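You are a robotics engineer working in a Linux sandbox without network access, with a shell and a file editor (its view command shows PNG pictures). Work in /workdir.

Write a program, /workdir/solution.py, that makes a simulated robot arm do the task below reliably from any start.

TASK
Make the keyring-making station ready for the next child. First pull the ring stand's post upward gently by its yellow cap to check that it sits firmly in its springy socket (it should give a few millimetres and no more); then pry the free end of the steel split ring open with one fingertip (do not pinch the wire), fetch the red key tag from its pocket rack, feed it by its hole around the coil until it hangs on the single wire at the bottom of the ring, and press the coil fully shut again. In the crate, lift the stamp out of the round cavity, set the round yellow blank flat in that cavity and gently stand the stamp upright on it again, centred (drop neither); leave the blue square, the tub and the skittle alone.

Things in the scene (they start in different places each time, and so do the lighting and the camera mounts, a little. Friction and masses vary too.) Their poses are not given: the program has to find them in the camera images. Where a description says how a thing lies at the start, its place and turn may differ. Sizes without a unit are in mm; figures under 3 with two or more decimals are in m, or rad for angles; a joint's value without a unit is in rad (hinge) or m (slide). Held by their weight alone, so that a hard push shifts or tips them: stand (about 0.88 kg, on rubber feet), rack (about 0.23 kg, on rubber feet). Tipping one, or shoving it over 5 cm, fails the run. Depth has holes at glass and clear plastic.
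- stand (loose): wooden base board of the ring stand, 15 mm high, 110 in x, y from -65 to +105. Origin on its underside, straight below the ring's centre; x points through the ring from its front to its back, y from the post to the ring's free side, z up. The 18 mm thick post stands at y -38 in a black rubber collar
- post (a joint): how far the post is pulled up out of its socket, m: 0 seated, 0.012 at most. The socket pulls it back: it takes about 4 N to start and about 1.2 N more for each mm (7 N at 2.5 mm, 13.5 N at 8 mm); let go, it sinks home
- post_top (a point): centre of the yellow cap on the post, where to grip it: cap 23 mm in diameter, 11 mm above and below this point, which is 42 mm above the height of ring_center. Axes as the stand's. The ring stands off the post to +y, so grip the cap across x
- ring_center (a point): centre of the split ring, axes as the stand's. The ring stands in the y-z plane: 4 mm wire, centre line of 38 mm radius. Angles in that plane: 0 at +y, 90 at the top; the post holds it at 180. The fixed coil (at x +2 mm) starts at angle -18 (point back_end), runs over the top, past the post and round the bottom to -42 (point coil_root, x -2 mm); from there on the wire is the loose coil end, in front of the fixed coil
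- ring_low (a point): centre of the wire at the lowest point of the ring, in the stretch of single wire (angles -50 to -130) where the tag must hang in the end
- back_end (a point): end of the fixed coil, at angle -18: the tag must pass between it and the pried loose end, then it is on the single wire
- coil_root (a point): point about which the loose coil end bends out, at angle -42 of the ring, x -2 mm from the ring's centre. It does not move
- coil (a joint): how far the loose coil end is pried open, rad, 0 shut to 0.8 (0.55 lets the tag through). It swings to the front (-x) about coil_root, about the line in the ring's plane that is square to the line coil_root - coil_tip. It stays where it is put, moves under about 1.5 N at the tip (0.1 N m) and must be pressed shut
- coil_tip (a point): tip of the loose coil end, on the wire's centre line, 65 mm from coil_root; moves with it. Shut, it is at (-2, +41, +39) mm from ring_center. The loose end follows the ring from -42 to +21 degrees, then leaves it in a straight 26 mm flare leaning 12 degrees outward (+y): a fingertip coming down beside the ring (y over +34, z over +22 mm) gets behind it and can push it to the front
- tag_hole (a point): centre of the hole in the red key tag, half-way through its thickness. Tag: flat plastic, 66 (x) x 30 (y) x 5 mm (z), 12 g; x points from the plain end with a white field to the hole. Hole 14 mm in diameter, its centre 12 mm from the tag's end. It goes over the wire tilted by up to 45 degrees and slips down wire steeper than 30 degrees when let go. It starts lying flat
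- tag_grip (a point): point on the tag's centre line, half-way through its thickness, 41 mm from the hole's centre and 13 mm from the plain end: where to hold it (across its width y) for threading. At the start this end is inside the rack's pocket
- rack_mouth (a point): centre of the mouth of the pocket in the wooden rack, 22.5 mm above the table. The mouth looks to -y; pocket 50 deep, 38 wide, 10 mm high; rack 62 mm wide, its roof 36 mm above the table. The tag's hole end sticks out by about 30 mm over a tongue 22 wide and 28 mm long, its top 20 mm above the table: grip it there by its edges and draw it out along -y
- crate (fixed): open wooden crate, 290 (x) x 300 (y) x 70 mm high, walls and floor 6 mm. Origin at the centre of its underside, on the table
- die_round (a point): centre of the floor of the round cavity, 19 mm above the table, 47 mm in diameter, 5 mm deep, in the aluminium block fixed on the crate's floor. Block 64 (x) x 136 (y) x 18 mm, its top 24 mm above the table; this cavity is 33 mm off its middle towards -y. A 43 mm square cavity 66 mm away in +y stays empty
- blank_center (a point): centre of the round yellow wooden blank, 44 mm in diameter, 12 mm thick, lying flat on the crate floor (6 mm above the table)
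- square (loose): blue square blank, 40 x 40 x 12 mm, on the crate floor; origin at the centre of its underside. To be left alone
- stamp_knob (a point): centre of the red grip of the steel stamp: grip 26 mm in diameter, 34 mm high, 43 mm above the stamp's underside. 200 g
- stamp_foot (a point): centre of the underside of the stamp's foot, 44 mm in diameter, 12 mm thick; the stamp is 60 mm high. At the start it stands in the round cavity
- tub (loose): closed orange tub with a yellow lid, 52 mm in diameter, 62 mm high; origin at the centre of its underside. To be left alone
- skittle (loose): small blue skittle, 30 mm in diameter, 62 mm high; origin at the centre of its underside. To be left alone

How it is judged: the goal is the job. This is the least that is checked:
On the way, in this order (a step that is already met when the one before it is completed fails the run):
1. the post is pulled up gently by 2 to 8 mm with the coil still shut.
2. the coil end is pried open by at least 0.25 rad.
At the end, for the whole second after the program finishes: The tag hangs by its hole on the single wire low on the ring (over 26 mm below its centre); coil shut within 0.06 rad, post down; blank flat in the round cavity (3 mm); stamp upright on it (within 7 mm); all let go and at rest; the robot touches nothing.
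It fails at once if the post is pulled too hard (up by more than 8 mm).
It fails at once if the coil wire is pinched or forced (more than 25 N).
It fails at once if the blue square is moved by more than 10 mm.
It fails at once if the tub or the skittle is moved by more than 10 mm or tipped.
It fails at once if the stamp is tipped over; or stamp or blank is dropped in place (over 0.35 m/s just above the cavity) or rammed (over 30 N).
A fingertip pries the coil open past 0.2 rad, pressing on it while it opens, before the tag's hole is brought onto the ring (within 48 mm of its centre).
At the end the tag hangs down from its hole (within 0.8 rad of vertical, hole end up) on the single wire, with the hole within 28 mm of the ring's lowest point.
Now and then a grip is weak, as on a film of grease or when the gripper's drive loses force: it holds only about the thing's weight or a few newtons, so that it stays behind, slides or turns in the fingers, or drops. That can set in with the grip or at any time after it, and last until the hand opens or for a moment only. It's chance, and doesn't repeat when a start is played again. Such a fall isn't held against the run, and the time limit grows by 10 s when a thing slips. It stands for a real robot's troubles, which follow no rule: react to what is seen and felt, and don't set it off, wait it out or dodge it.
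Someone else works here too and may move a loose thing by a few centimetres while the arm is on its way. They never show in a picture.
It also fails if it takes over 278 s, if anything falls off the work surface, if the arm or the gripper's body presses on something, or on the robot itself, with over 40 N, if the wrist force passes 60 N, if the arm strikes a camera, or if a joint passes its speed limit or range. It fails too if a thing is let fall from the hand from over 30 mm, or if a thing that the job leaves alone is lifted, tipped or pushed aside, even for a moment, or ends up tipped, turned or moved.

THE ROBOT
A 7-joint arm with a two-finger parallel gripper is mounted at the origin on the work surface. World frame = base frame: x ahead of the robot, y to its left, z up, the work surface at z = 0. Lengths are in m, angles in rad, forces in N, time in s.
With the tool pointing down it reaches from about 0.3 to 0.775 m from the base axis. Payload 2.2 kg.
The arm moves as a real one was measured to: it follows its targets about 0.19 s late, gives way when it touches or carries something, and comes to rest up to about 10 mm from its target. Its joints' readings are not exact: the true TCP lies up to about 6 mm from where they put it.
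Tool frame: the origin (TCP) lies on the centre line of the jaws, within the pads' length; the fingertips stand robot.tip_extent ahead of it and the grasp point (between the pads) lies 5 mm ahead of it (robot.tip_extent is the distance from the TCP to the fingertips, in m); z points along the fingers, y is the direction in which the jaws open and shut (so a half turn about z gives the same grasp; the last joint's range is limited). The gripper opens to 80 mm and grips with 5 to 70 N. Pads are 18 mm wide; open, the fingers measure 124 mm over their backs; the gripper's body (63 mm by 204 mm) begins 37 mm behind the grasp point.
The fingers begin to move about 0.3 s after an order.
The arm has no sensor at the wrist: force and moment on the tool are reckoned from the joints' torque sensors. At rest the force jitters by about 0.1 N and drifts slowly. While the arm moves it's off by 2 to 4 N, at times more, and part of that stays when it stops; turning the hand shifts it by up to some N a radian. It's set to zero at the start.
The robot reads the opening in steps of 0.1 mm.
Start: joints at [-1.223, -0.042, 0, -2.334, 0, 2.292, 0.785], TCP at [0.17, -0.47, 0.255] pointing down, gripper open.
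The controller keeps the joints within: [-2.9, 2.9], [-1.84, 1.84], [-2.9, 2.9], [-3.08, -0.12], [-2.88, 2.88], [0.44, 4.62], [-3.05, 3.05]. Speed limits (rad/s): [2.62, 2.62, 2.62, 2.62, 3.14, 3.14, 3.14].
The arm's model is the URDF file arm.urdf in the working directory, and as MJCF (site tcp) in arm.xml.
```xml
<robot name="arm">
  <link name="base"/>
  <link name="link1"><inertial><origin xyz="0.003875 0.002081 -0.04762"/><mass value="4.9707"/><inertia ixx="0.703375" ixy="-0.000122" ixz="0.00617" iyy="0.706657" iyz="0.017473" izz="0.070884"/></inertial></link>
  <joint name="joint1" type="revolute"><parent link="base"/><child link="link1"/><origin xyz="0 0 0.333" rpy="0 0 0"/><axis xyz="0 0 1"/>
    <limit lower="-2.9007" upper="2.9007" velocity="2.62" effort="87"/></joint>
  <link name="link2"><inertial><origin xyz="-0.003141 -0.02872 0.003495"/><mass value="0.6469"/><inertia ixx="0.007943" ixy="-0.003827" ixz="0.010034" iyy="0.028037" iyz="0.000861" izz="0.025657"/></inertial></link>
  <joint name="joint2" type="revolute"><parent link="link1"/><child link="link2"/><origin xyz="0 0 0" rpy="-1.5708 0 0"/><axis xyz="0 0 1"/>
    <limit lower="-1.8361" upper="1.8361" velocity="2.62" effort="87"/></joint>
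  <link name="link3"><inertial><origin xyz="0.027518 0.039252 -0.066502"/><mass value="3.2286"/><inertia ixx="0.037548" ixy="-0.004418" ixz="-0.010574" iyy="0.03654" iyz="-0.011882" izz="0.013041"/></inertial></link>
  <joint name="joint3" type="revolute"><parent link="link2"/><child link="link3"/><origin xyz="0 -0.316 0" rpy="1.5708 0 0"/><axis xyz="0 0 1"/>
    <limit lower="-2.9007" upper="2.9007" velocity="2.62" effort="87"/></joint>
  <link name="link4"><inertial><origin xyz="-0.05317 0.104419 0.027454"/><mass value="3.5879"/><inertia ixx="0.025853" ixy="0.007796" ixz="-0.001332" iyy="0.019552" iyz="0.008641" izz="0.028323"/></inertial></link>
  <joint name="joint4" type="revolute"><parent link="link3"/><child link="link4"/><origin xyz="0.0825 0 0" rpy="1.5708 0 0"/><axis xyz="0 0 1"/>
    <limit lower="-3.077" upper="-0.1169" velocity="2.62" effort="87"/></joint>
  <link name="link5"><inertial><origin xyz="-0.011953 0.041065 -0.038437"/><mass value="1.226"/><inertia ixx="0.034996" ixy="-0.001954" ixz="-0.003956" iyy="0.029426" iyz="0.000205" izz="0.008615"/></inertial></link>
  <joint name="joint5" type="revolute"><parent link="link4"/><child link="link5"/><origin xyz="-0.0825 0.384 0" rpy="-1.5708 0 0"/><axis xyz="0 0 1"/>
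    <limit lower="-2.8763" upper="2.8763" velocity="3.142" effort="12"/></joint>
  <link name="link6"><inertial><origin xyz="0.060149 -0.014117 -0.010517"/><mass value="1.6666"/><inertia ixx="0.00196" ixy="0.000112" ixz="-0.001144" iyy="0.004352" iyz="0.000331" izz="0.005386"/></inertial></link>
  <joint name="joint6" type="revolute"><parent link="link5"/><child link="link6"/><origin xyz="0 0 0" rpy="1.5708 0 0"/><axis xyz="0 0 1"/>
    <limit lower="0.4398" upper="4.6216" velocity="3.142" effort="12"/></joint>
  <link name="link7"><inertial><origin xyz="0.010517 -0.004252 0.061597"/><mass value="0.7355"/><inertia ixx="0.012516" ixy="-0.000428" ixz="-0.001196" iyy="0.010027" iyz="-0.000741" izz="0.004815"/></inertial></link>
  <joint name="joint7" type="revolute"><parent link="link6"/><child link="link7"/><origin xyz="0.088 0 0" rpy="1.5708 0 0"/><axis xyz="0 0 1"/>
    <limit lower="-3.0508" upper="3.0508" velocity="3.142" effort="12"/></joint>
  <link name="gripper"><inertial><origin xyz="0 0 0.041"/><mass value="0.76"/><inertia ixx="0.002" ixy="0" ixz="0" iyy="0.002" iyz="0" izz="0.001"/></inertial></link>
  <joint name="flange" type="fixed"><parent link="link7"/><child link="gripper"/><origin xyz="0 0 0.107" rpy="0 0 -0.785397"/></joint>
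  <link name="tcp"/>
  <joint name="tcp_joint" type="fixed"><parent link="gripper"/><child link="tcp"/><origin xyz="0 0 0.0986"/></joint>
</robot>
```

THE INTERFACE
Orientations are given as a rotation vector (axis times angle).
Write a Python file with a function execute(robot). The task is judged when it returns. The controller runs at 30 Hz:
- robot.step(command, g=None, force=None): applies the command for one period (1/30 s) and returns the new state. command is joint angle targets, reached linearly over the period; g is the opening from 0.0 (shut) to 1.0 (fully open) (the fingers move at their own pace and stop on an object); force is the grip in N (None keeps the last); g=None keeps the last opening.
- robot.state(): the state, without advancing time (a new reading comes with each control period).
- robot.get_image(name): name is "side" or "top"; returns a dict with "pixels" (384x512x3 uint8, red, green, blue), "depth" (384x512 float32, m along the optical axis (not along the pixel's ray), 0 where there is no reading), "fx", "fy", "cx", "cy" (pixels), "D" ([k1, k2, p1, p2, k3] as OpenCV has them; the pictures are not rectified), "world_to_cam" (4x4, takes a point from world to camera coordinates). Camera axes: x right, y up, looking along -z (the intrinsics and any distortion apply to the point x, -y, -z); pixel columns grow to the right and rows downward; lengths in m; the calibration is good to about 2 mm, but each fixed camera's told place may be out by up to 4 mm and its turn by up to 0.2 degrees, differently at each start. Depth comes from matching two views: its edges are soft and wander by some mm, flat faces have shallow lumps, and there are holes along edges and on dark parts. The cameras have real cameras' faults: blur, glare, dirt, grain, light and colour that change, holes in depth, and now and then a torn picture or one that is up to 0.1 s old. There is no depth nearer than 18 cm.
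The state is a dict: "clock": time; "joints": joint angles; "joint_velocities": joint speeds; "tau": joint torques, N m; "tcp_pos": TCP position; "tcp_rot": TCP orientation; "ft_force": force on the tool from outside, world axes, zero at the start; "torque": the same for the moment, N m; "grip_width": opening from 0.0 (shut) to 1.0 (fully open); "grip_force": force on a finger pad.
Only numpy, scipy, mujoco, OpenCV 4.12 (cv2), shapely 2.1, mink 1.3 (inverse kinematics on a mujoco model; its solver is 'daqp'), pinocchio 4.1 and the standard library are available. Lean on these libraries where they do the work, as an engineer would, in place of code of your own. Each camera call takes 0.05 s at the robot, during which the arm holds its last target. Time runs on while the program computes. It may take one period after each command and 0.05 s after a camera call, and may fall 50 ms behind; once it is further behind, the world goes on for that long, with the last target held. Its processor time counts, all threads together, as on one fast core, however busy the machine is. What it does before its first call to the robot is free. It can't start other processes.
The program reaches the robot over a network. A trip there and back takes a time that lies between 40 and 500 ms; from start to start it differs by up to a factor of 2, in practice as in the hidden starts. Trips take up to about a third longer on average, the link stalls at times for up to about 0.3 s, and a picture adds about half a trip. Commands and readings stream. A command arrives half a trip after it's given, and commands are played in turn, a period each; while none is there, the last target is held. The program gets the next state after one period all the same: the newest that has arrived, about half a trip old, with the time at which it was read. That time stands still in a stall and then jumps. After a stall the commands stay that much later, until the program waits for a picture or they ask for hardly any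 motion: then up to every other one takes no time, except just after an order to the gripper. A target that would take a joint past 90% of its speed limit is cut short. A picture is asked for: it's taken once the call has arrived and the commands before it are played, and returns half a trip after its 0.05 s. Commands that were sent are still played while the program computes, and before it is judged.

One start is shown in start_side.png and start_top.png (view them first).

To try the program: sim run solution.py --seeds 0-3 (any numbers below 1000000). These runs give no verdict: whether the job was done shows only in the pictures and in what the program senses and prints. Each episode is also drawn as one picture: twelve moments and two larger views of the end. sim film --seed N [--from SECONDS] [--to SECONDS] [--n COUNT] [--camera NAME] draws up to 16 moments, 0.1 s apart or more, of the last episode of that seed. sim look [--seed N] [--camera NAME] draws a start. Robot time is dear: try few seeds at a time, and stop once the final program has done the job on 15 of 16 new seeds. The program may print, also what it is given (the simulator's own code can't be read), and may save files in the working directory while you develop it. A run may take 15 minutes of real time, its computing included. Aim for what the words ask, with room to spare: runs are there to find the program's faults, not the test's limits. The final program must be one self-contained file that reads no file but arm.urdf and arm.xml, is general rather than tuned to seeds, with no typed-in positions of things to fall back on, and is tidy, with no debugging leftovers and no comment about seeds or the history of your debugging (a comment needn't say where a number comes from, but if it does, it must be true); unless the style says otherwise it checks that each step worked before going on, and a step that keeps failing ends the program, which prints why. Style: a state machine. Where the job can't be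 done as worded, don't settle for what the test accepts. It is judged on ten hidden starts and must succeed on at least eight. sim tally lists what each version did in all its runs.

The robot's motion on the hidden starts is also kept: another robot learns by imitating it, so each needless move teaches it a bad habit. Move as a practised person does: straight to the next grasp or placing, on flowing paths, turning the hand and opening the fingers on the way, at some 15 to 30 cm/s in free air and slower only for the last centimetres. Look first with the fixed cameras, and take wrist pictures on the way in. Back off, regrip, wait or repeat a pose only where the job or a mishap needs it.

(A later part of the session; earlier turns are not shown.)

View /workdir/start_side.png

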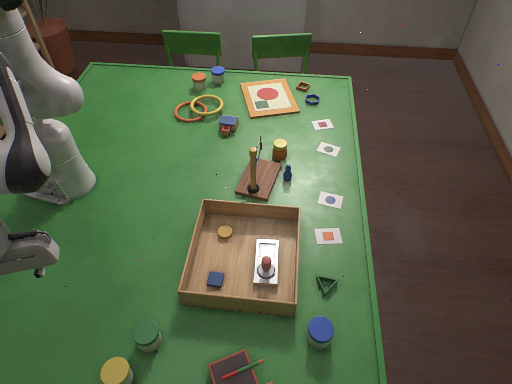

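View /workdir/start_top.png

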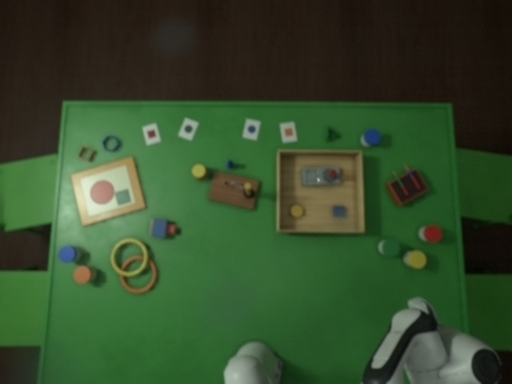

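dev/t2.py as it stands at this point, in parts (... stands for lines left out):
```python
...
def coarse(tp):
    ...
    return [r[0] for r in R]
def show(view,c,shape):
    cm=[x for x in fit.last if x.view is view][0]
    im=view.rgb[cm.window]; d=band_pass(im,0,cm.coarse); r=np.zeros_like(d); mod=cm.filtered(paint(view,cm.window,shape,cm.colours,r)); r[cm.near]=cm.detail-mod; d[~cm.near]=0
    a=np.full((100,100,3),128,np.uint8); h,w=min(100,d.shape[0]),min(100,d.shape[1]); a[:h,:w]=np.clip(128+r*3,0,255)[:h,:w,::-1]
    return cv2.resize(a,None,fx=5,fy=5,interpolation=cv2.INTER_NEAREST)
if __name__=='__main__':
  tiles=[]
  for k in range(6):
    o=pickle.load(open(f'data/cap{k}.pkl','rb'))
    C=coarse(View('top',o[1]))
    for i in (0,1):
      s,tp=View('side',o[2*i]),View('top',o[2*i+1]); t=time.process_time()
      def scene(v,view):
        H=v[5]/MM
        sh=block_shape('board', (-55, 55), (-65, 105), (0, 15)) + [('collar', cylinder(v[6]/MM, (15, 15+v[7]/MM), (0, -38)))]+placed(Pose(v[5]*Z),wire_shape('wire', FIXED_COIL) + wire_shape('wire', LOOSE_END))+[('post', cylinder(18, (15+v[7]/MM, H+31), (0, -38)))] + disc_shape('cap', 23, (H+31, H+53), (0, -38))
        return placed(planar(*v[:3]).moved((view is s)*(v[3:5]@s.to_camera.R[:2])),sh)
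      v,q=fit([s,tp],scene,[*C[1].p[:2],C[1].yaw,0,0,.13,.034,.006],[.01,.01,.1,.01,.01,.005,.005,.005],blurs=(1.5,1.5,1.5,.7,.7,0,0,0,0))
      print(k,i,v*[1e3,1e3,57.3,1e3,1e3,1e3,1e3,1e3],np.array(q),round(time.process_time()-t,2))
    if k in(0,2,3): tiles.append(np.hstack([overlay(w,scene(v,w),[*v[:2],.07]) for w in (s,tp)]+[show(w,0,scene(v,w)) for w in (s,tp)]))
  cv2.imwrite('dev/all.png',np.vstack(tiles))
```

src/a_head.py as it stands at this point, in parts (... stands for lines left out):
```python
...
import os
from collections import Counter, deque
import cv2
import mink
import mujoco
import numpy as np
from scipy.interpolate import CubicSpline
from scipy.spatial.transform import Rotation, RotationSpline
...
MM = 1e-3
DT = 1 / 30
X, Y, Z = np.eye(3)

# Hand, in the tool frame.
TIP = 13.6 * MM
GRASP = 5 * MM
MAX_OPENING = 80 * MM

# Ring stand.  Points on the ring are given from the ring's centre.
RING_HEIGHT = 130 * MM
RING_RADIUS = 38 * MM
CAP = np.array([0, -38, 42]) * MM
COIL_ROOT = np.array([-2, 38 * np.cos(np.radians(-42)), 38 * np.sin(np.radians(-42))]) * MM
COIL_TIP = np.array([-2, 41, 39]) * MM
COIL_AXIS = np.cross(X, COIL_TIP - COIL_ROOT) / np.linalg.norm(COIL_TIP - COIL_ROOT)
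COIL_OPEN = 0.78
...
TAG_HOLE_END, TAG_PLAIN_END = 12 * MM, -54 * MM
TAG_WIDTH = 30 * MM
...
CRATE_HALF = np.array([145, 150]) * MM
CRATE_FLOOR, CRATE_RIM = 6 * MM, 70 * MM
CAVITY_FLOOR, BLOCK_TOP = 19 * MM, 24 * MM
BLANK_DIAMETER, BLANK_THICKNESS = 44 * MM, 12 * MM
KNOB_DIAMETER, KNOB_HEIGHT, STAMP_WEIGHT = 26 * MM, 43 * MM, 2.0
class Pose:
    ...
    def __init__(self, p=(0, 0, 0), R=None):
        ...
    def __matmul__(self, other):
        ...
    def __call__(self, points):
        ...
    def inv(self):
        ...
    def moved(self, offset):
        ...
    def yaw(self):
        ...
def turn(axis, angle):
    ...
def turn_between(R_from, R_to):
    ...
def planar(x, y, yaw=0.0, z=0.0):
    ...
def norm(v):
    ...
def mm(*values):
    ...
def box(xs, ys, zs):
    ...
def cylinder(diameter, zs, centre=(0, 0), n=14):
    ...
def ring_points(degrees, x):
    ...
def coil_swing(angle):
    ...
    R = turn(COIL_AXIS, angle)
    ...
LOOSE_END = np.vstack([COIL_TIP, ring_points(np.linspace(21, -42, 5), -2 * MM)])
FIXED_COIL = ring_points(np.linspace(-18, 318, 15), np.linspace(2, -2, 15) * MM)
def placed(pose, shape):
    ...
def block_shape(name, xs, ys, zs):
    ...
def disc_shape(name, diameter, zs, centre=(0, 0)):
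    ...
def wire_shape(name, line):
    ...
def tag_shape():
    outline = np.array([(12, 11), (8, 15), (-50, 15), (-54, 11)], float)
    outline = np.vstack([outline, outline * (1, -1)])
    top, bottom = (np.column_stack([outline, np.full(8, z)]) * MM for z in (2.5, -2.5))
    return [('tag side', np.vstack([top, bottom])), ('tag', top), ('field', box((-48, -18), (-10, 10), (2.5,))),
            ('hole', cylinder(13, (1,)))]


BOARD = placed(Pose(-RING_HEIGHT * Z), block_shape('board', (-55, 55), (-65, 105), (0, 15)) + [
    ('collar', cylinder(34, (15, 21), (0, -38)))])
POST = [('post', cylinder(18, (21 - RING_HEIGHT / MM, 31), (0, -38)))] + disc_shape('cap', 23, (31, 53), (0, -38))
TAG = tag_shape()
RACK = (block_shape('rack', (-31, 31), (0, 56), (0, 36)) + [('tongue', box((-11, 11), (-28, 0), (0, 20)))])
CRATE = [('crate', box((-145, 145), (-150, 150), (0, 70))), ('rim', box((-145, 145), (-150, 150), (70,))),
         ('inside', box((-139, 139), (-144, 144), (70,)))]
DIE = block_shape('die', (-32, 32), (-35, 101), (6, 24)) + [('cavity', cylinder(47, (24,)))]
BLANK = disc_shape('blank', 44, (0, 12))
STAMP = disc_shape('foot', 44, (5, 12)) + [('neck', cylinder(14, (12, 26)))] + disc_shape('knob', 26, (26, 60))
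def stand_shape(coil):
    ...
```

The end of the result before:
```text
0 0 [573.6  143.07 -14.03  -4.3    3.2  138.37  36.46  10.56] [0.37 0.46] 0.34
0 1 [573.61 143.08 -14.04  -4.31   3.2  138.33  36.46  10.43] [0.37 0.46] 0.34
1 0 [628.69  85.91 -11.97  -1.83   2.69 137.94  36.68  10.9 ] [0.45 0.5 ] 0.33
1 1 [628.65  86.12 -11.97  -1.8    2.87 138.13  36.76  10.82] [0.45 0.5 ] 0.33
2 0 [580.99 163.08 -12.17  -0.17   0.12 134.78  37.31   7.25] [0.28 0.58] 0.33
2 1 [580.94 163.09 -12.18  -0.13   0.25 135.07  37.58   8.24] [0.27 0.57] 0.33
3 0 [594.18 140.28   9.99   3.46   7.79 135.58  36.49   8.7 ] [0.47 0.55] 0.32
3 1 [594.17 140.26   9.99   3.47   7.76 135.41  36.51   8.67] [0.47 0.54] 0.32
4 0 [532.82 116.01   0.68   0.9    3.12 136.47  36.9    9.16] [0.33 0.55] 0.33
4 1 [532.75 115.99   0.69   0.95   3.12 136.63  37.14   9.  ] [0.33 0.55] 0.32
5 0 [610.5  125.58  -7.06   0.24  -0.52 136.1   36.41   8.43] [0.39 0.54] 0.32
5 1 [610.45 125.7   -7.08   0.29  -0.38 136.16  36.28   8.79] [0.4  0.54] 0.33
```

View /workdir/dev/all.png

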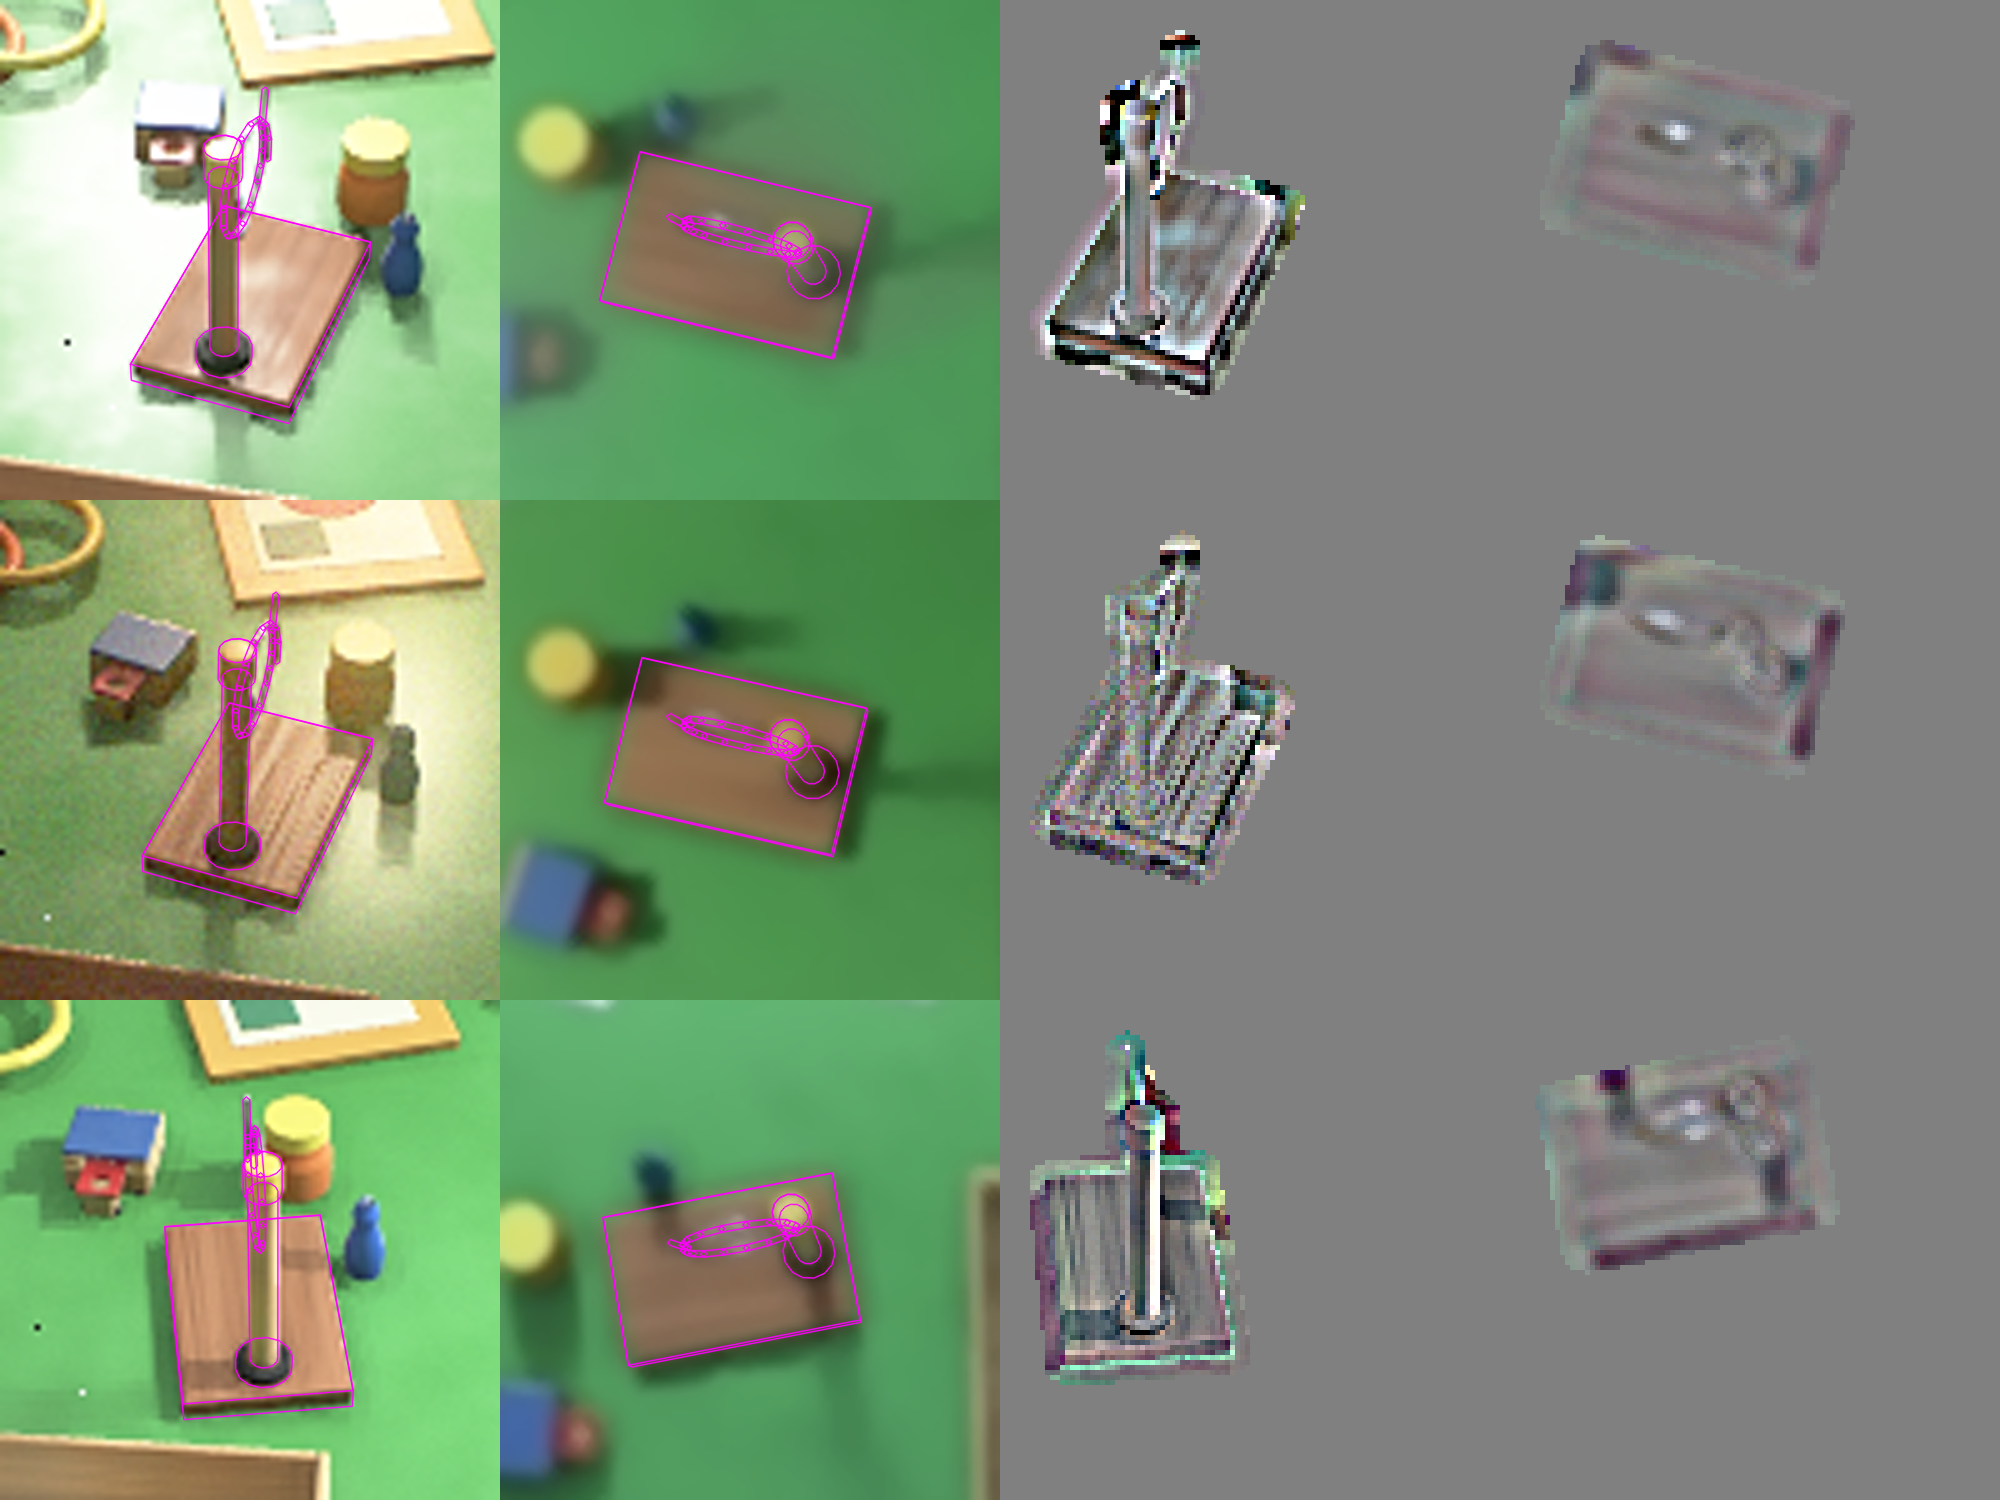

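```bash
cd /workdir; sed -i 's/RING_HEIGHT = 130/RING_HEIGHT = 135/; s/cylinder(34, (15, 21), (0, -38))/cylinder(36, (15, 24), (0, -38))/; s/(21 - RING_HEIGHT/(24 - RING_HEIGHT/' src/a_head.py; cat > dev/t3.py <<'E'
exec(open('dev/t2.py').read().split("if __name__=='__main__':\n  tiles")[0])
tiles=[];t2=[]
for k in range(6):
    o=pickle.load(open(f'data/cap{k}.pkl','rb'))
    s,tp=View('side',o[0]),View('top',o[1]); C=coarse(tp)
    sh=lambda v,view:(view is s)*(v@s.to_camera.R[:2])
    scene=lambda v,view: placed(planar(*v[:3],RING_HEIGHT).moved(sh(v[3:5],view)),stand_shape(0))
    v,q=fit([s,tp],scene,[*C[1].p[:2],C[1].yaw,0,0],[.01,.01,.1,.01,.01]); print(k,'stand',v*[1e3,1e3,57.3,1e3,1e3])
    for w,bl in((s,(.01,.3,.45,.6,.8)),(tp,(1,1.2,1.4,1.6,1.8,2))):
        r=[]
        for b in bl:
            old=View.BLUR[w.name]; c=Comparison(w,scene(v,w),0); c.blur=b; c.linearise([scene(v,w)],[]); r.append(c.match)
        print('   ',np.array(r)*100)
    s.shift=sh(v[3:5],s)
    def scene(v,view):
        a,b,c,d=v[3:7]/MM
        return placed(planar(*v[:3]),[('rack',box((-31,31),(0,a),(0,c))),('back',box((-31,31),(0,a),(c,))),('mouth',box((-19,19),(0,2),(20,30))),('tongue',box((-11,11),(-28,0),(0,20))),('tag side',box((-15,15),(-d,0),(20,25))),('tag',box((-15,15),(-d,0),(25,))),('hole',cylinder(13,(24,),(0,12-d))),('roof side',box((-31,31),(0,b),(30,36))),('roof',box((-31,31),(0,b),(36,)))])
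    u,q=fit([s,tp],scene,[*C[2].p[:2],C[2].yaw,.056,.05,.03,.03],[.01,.01,.15,.01,.01,.005,.005],blurs=(1.5,1.5,1.5,.7,.7,0,0,0,0)); print('  rack',u*[1e3,1e3,57.3,1e3,1e3,1e3,1e3],np.array(q))
    tiles.append(np.hstack([overlay(w,sc,[*u[:2],.02],20,12) for w in (s,tp) for sc in (scene(u,w),[])]))
    s.shift=np.zeros(3)
    scene=lambda v,view: placed(planar(*v[:3]).moved(sh(v[3:5],view)),CRATE)
    u,q=fit([s,tp],scene,[*C[0].p[:2],C[0].yaw,*v[3:5]],[.01,.01,.1,.01,.01]); print('  crate',u*[1e3,1e3,57.3,1e3,1e3],np.array(q)); cr=planar(*u[:3])
    scene=lambda v,view: placed(planar(*v[:3]).moved(sh(v[3:5],view)),DIE)+placed(planar(*(v[:2]+v[5:7]),0,.019).moved(sh(v[3:5],view)),STAMP)
    u,q=fit([s,tp],scene,[*C[3].p[:2],C[3].yaw,*u[3:5],0,0],[.01,.01,.1,.01,.01,.005,.005]); print('  die',u*[1e3,1e3,57.3,1e3,1e3,1e3,1e3],np.array(q),cr.inv()([*u[:2],0])*1e3)
    a=[overlay(w,scene(u,w),[*u[:2],.03],30,8) for w in (s,tp)]
    scene=lambda v,view: placed(planar(*v[:2],0,.006).moved(sh(v[2:4],view)),BLANK)
    u,q=fit([s,tp],scene,[*C[5].p[:2],*u[3:5]],[.01,.01,.01,.01]); print('  blank',u*1e3,np.array(q),cr.inv()([*u[:2],0])*1e3)
    t2.append(np.hstack(a+[overlay(w,scene(u,w),[*u[:2],.02],30,8) for w in (s,tp)]))
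cv2.imwrite('dev/all.png',np.vstack([tiles[i] for i in (0,1,3,4)])); cv2.imwrite('dev/all2.png',np.vstack(t2[:4]))
E
export OMP_NUM_THREADS=1 OPENBLAS_NUM_THREADS=1;  python dev/t3.py
```

View /workdir/dev/all.png

View /workdir/dev/all2.png

```text
0 stand [573.73 142.98 -14.04  -4.41   2.48]
    [35.18 35.27 36.41 36.51 35.01]
    [39.67 42.71 45.1  46.88 48.09 48.78]
  rack [504.75 316.78   2.    54.32  48.9   27.88  32.01] [0.33 0.56]
  crate [ 527.19 -201.52   -3.78   -5.42    1.45] [0.32 0.37]
  die [ 591.81 -235.29   -5.08   -5.39    1.91    0.08   -0.4 ] [0.52 0.66] [ 66.7  -29.43   0.  ]
  blank [ 449.8  -270.16   -5.28    3.55] [0.6  0.66] [-72.71 -73.59   0.  ]
1 stand [628.76  85.95 -12.07  -1.9    2.16]
    [42.77 42.86 43.97 43.85 41.98]
    [40.35 44.35 48.08 51.39 54.02 55.76]
  rack [507.98 307.71 -17.52  55.43  50.55  27.8   28.84] [0.61 0.5 ]
  crate [ 581.95 -217.25    1.75   -1.73    0.47] [0.35 0.38]
  die [ 648.57 -236.26   -2.9    -0.75    0.63   -0.05   -2.52] [0.57 0.51] [ 66.01 -21.04   0.  ]
  blank [ 517.27 -286.08   -1.14    3.31] [0.51 0.44] [-66.76 -66.81   0.  ]
2 stand [580.95 162.95 -12.17  -0.11   0.28]
    [27.54 27.57 27.92 27.28 25.52]
    [47.03 51.95 56.11 59.14 61.14 62.26]
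  rack [471.45 288.55 -16.98  56.48  50.03  31.21  29.29] [0.39 0.58]
  crate [ 534.93 -183.02   -1.36    1.01   -1.29] [0.13 0.32]
  die [ 603.61 -188.87   -0.44    1.18    1.64    0.6    -1.17] [0.34 0.64] [68.8  -4.22  0.  ]
  blank [ 472.5  -111.51    1.09   -0.13] [0.26 0.55] [-64.11  70.01   0.  ]
3 stand [594.18 140.22  10.     3.49   7.75]
    [46.44 46.53 47.7  47.21 43.95]
    [44.05 48.68 52.89 56.56 59.5  61.53]
  rack [474.01 285.86  -5.27  57.65  49.95  29.71  31.08] [0.72 0.62]
  crate [ 502.69 -166.26   -0.65    2.55    6.56] [0.31 0.33]
  die [ 556.77 -204.63   -3.87    2.9     7.16    0.26   -1.26] [0.5  0.54] [ 54.51 -37.76   0.  ]
  blank [ 442.47 -235.72    1.52    9.3 ] [0.58 0.63] [-59.44 -70.14   0.  ]
4 stand [532.84 115.95   0.69   0.88   2.73]
    [32.79 32.84 33.4  32.92 31.05]
    [44.5  48.79 52.77 56.18 58.75 60.42]
  rack [497.54 293.33 -15.85  55.97  49.64  31.09  31.99] [0.43 0.61]
  crate [ 597.32 -244.37    5.17   -0.02    2.44] [0.28 0.36]
  die [ 655.84 -262.25    2.38    0.75    2.58    0.14   -2.2 ] [0.47 0.54] [ 56.67 -23.07   0.  ]
  blank [ 533.38 -182.81    1.87    1.95] [0.3  0.47] [-58.14  67.07   0.  ]
5 stand [610.56 125.66  -7.05   0.18  -0.41]
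    [41.81 41.83 41.34 38.53 34.28]
    [43.83 48.36 52.31 55.49 57.73 59.07]
  rack [420.39 282.18 -12.52  59.46  51.05  30.89  25.86] [0.61 0.62]
  crate [ 494.14 -151.31    3.96   -0.49   -2.41] [0.26 0.27]
  die [ 552.14 -176.78   -2.2     0.75    0.43   -0.22   -2.31] [0.46 0.6 ] [ 56.11 -29.42   0.  ]
  blank [427.52 -75.52  -0.39   0.86] [0.47 0.68] [-61.23  80.21   0.  ]
```

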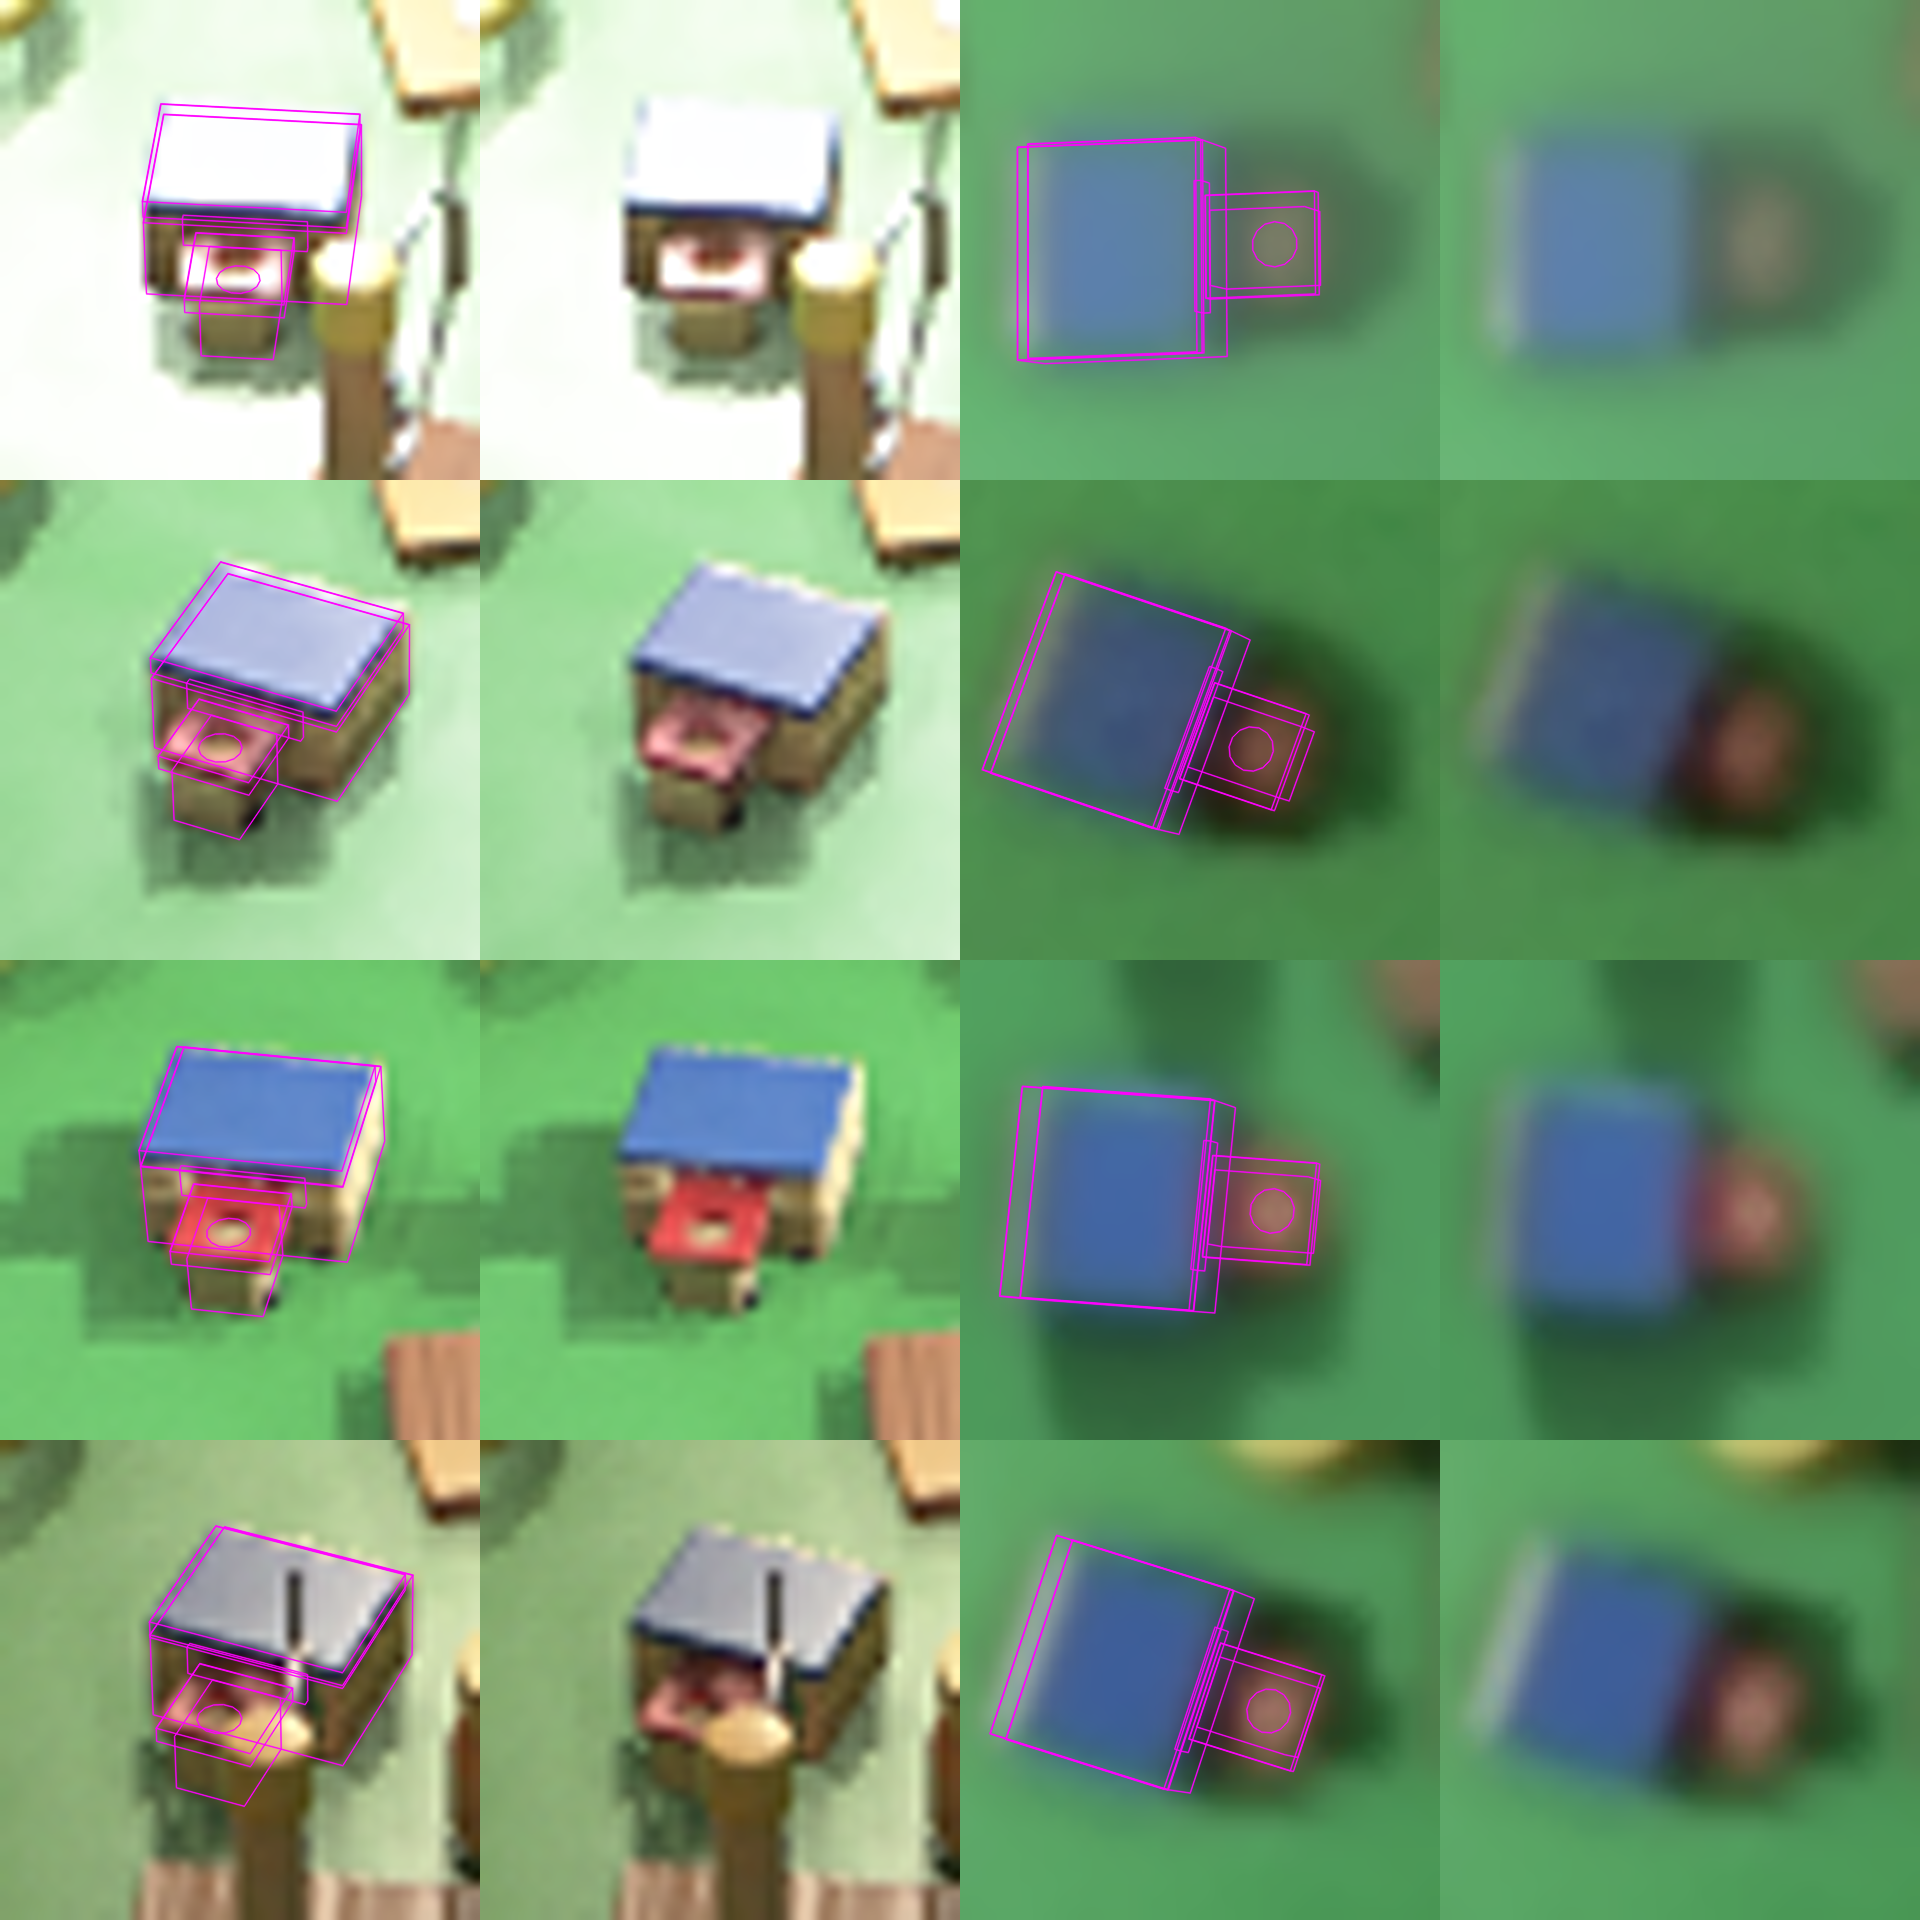

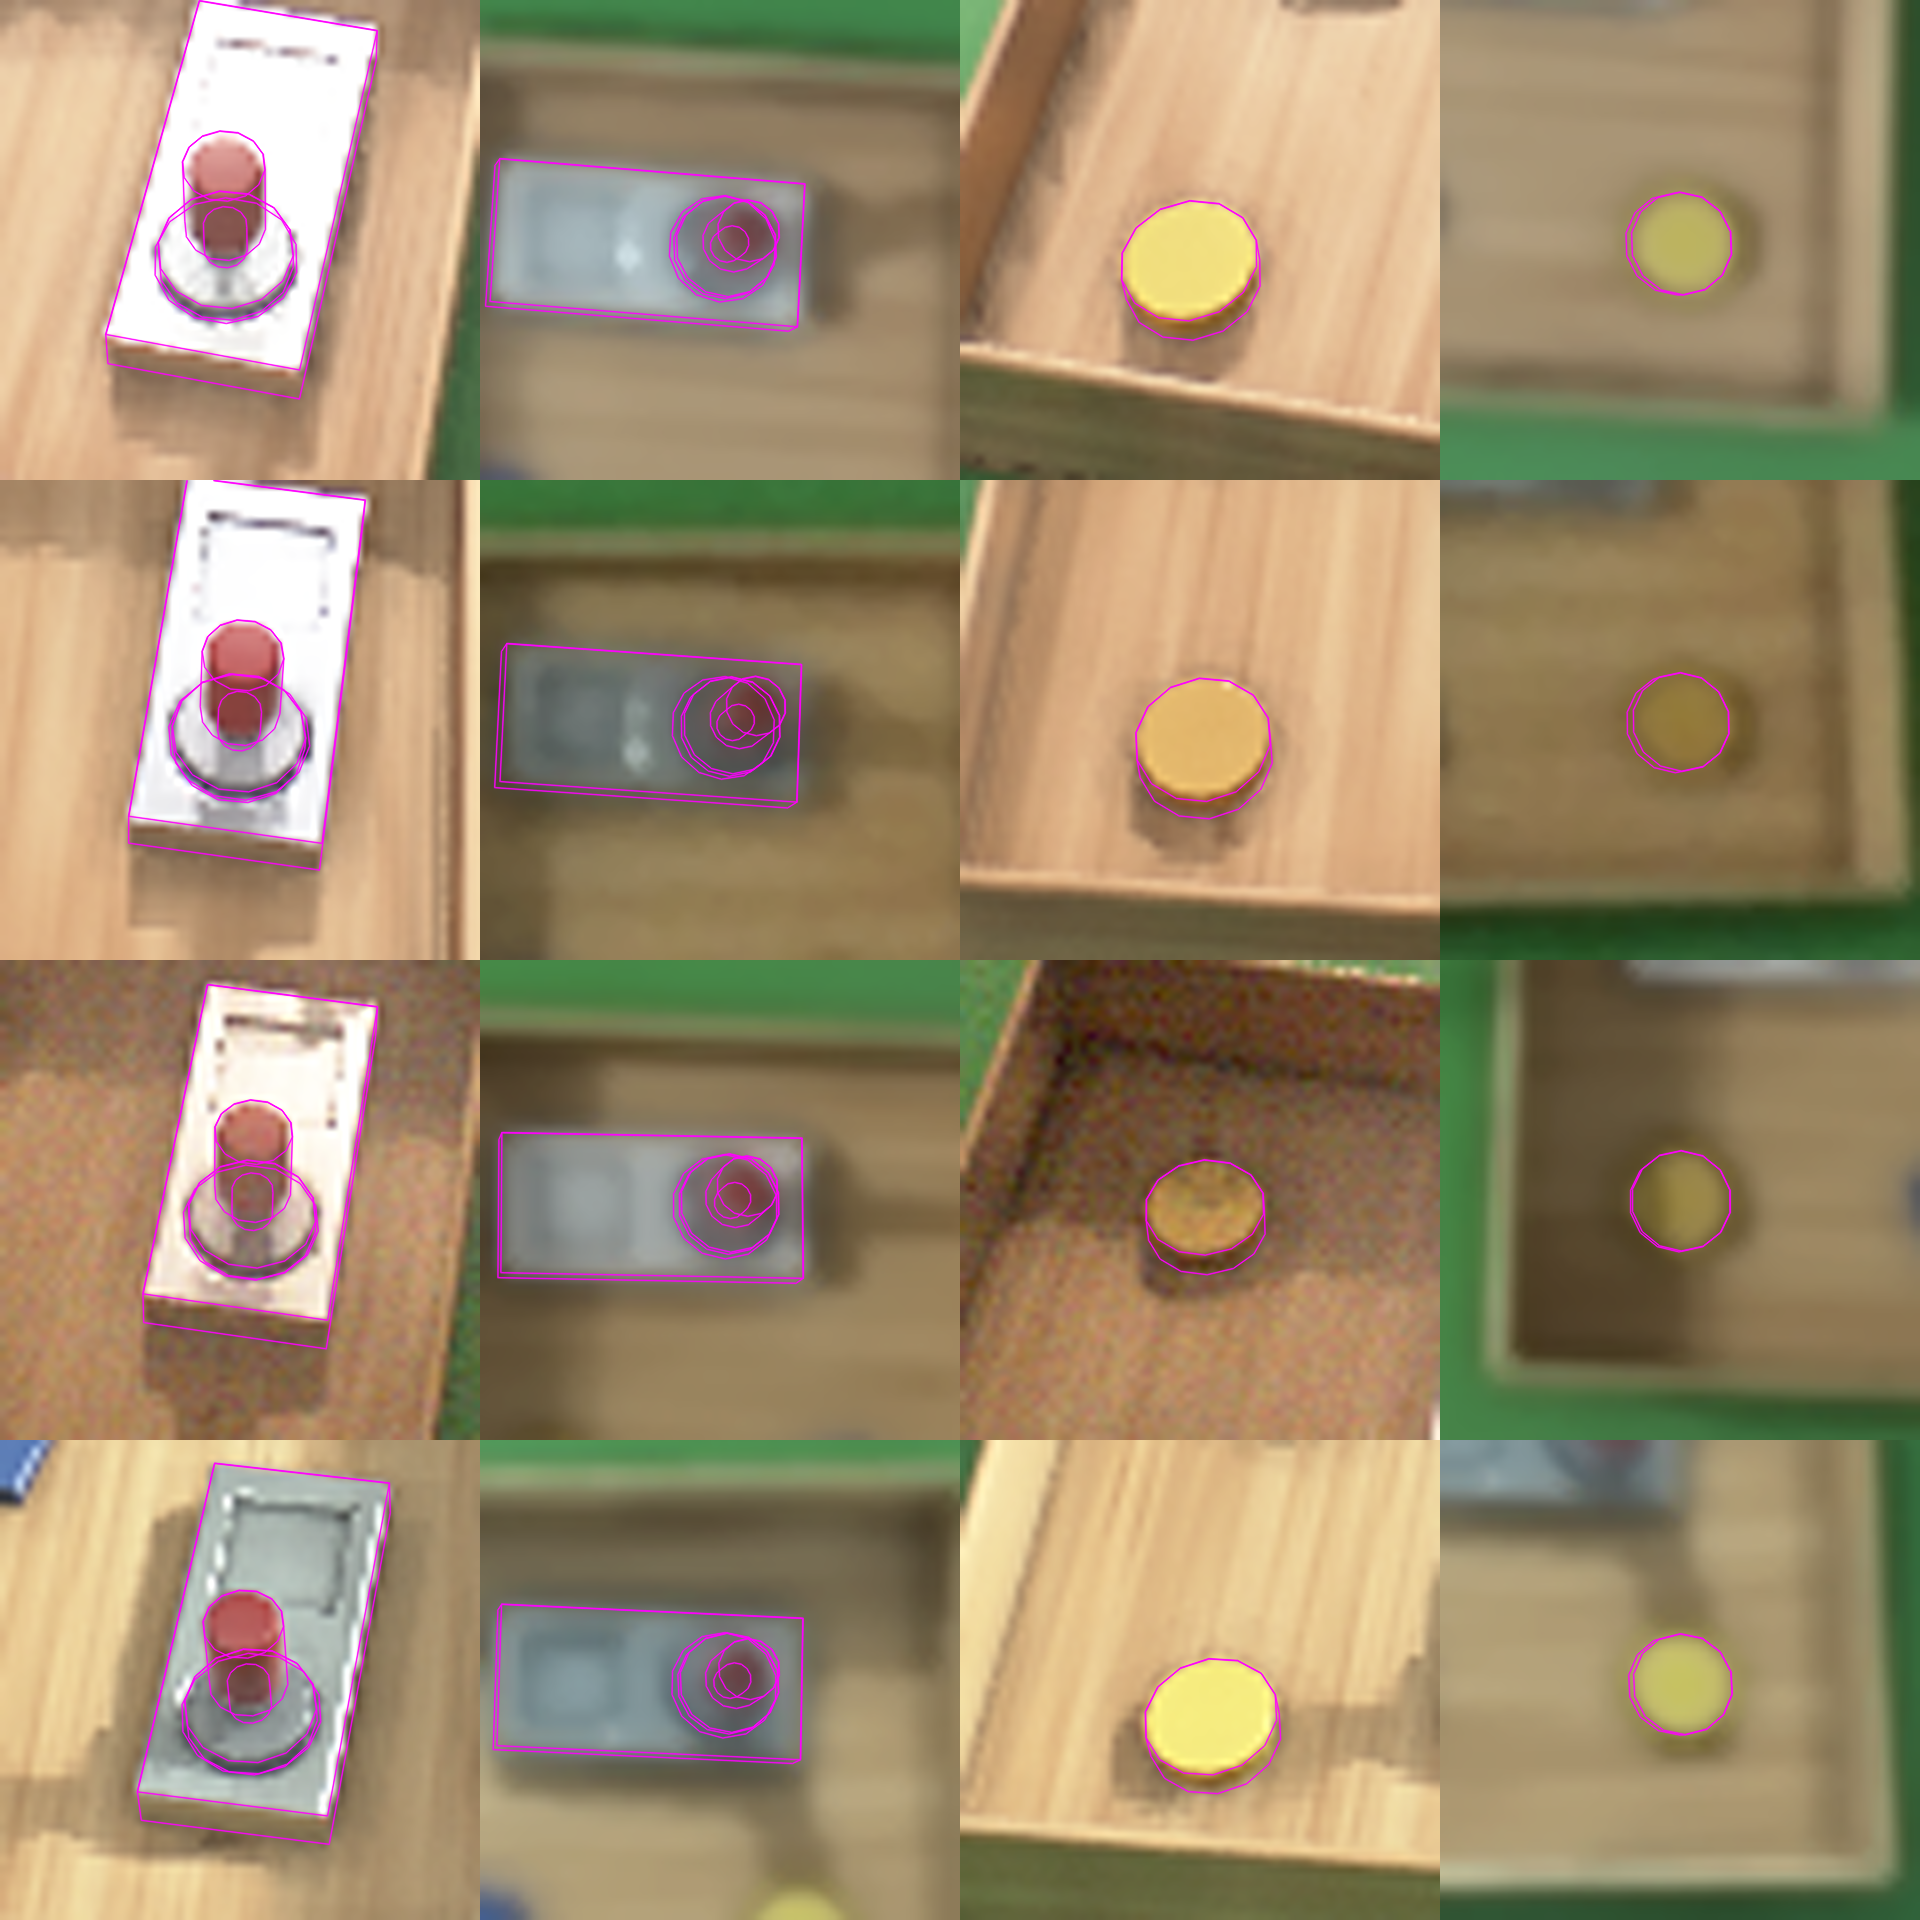

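```bash
cd /workdir; cat > dev/t4.py <<'E'
exec(open('dev/t2.py').read().split("if __name__=='__main__':\n  tiles")[0])
from multiprocessing import Pool
def run(a):
  bl,gam,med=a; View.BLUR['top']=bl; View.BLUR['side']=.5; out=[];Q=[]
  for k in range(6):
    o=pickle.load(open(f'data/cap{k}.pkl','rb'))
    s,tp=View('side',o[0]),View('top',o[1]); C=coarse(tp)
    if not med: tp.rgb=o[1]['pixels'].astype('f')
    for w in (s,tp): w.rgb=255*(w.rgb/255)**gam
    sh=lambda v,view:(view is s)*(v@s.to_camera.R[:2]); r=[];qq=[]
    for shape,c,z,yaw in((stand_shape(0),C[1],RING_HEIGHT,1),(RACK[:1]+[('back',box((-31,31),(0,56),(36,))),RACK[2],('roof',box((-31,31),(0,50),(36,)))]+block_shape('tag',(-15,15),(-30,0),(20,25)),C[2],0,1),(DIE[:2]+placed(Pose(.019*Z),STAMP),C[3],0,1),(BLANK,C[5],.006,0)):
        scene=lambda v,view: placed(planar(*v[:2],v[2]*yaw,z).moved(sh(v[3:5],view)),shape)
        v,q=fit([s,tp],scene,[*c.p[:2],c.yaw,0,0],[.01,.01,.1,.01,.01],blurs=(1.5,1.5,1.5,.7,.7,0,0,0)); r.append(v[3:]*1e3); qq.append(q)
    out.append(r); Q.append(qq)
  out=np.array(out); d=out-out.mean(1,keepdims=True)
  return f'{a} match {np.mean(Q,(0,1))*100} rms {np.sqrt((d**2).mean((0,1)))} mean {d.mean(0).ravel()} std {d.std(0).ravel()}'
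for r in Pool(4).map(run,[(b,g,m) for b,m in ((1.5,1),(2,1),(2.3,1),(2.6,1),(2,0),(2.3,0)) for g in (1,1.5,2.2)]): print(r)
E
export OMP_NUM_THREADS=1 OPENBLAS_NUM_THREADS=1;  python dev/t4.py
```

```text
(1.5, 1, 1) match [44.09 56.65] rms [0.82 1.08] mean [ 0.19  0.04 -0.8  -0.77  0.51  0.07  0.11  0.65] std [0.56 0.63 0.8  0.84 0.58 1.31 0.69 0.91]
(1.5, 1.5, 1) match [44.27 54.62] rms [0.88 1.14] mean [ 0.24  0.11 -0.94 -0.88  0.61  0.21  0.09  0.56] std [0.55 0.67 0.82 0.8  0.67 1.39 0.63 1.03]
(1.5, 2.2, 1) match [42.78 50.28] rms [0.99 1.2 ] mean [ 0.33  0.08 -1.13 -1.06  0.68  0.47  0.12  0.5 ] std [0.57 0.65 0.88 0.88 0.73 1.22 0.65 1.21]
(2, 1, 1) match [44.1  63.22] rms [0.78 1.15] mean [ 0.04  0.09 -0.66 -0.96  0.62  0.17  0.    0.7 ] std [0.53 0.54 0.8  0.87 0.56 1.43 0.64 0.9 ]
(2, 1.5, 1) match [44.29 60.32] rms [0.87 1.2 ] mean [ 0.14  0.14 -0.86 -1.01  0.74  0.35 -0.02  0.52] std [0.52 0.65 0.85 0.79 0.6  1.52 0.63 0.99]
(2, 2.2, 1) match [42.83 53.93] rms [0.98 1.3 ] mean [ 0.33  0.08 -1.   -1.36  0.93  0.61 -0.26  0.66] std [0.5  0.68 0.93 1.05 0.61 1.24 0.56 0.96]
(2.3, 1, 1) match [44.12 65.  ] rms [0.79 1.19] mean [-0.05  0.15 -0.57 -1.03  0.69  0.1  -0.07  0.78] std [0.55 0.47 0.8  0.85 0.57 1.52 0.64 0.87]
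(2.3, 1.5, 1) match [44.3  62.09] rms [0.88 1.23] mean [ 0.08  0.19 -0.81 -1.16  0.87  0.36 -0.14  0.61] std [0.55 0.67 0.83 0.87 0.58 1.52 0.6  0.82]
(2.3, 2.2, 1) match [42.86 55.1 ] rms [1.02 1.39] mean [ 0.23  0.21 -0.92 -1.54  1.08  0.63 -0.38  0.71] std [0.59 0.74 0.95 1.16 0.48 1.29 0.7  0.92]
(2.6, 1, 1) match [44.15 63.48] rms [0.82 1.35] mean [-0.16  0.34 -0.45 -1.25  0.73 -0.03 -0.12  0.94] std [0.64 0.51 0.8  0.98 0.66 1.64 0.63 0.9 ]
(2.6, 1.5, 1) match [44.33 60.7 ] rms [0.93 1.33] mean [-0.02  0.35 -0.75 -1.31  1.01  0.2  -0.24  0.76] std [0.67 0.63 0.81 1.01 0.61 1.6  0.61 0.81]
(2.6, 2.2, 1) match [42.89 54.22] rms [1.06 1.51] mean [ 0.11  0.39 -0.95 -1.75  1.1   0.55 -0.27  0.81] std [0.74 0.75 0.85 1.27 0.58 1.34 0.83 0.97]
(2, 1, 0) match [44.09 67.26] rms [0.76 1.13] mean [ 0.06  0.02 -0.61 -0.89  0.56  0.16 -0.02  0.71] std [0.51 0.55 0.79 0.84 0.54 1.38 0.66 0.94]
(2, 1.5, 0) match [44.27 63.7 ] rms [0.86 1.18] mean [ 0.16  0.09 -0.82 -0.94  0.7   0.33 -0.03  0.52] std [0.51 0.62 0.85 0.77 0.61 1.49 0.64 1.04]
(2, 2.2, 0) match [42.82 55.63] rms [0.95 1.3 ] mean [ 0.32  0.05 -0.96 -1.35  0.84  0.62 -0.2   0.68] std [0.52 0.67 0.88 1.08 0.7  1.25 0.55 0.98]
(2.3, 1, 0) match [44.1 69.1] rms [0.76 1.17] mean [-0.03  0.07 -0.51 -0.99  0.61  0.1  -0.08  0.83] std [0.54 0.46 0.79 0.8  0.55 1.45 0.66 0.92]
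(2.3, 1.5, 0) match [44.29 65.48] rms [0.87 1.23] mean [ 0.09  0.12 -0.77 -1.13  0.82  0.38 -0.14  0.63] std [0.56 0.61 0.84 0.8  0.6  1.52 0.63 0.94]
(2.3, 2.2, 0) match [42.86 56.74] rms [1.  1.4] mean [ 0.26  0.15 -0.87 -1.55  1.02  0.66 -0.41  0.74] std [0.58 0.71 0.94 1.16 0.56 1.3  0.66 0.94]
```

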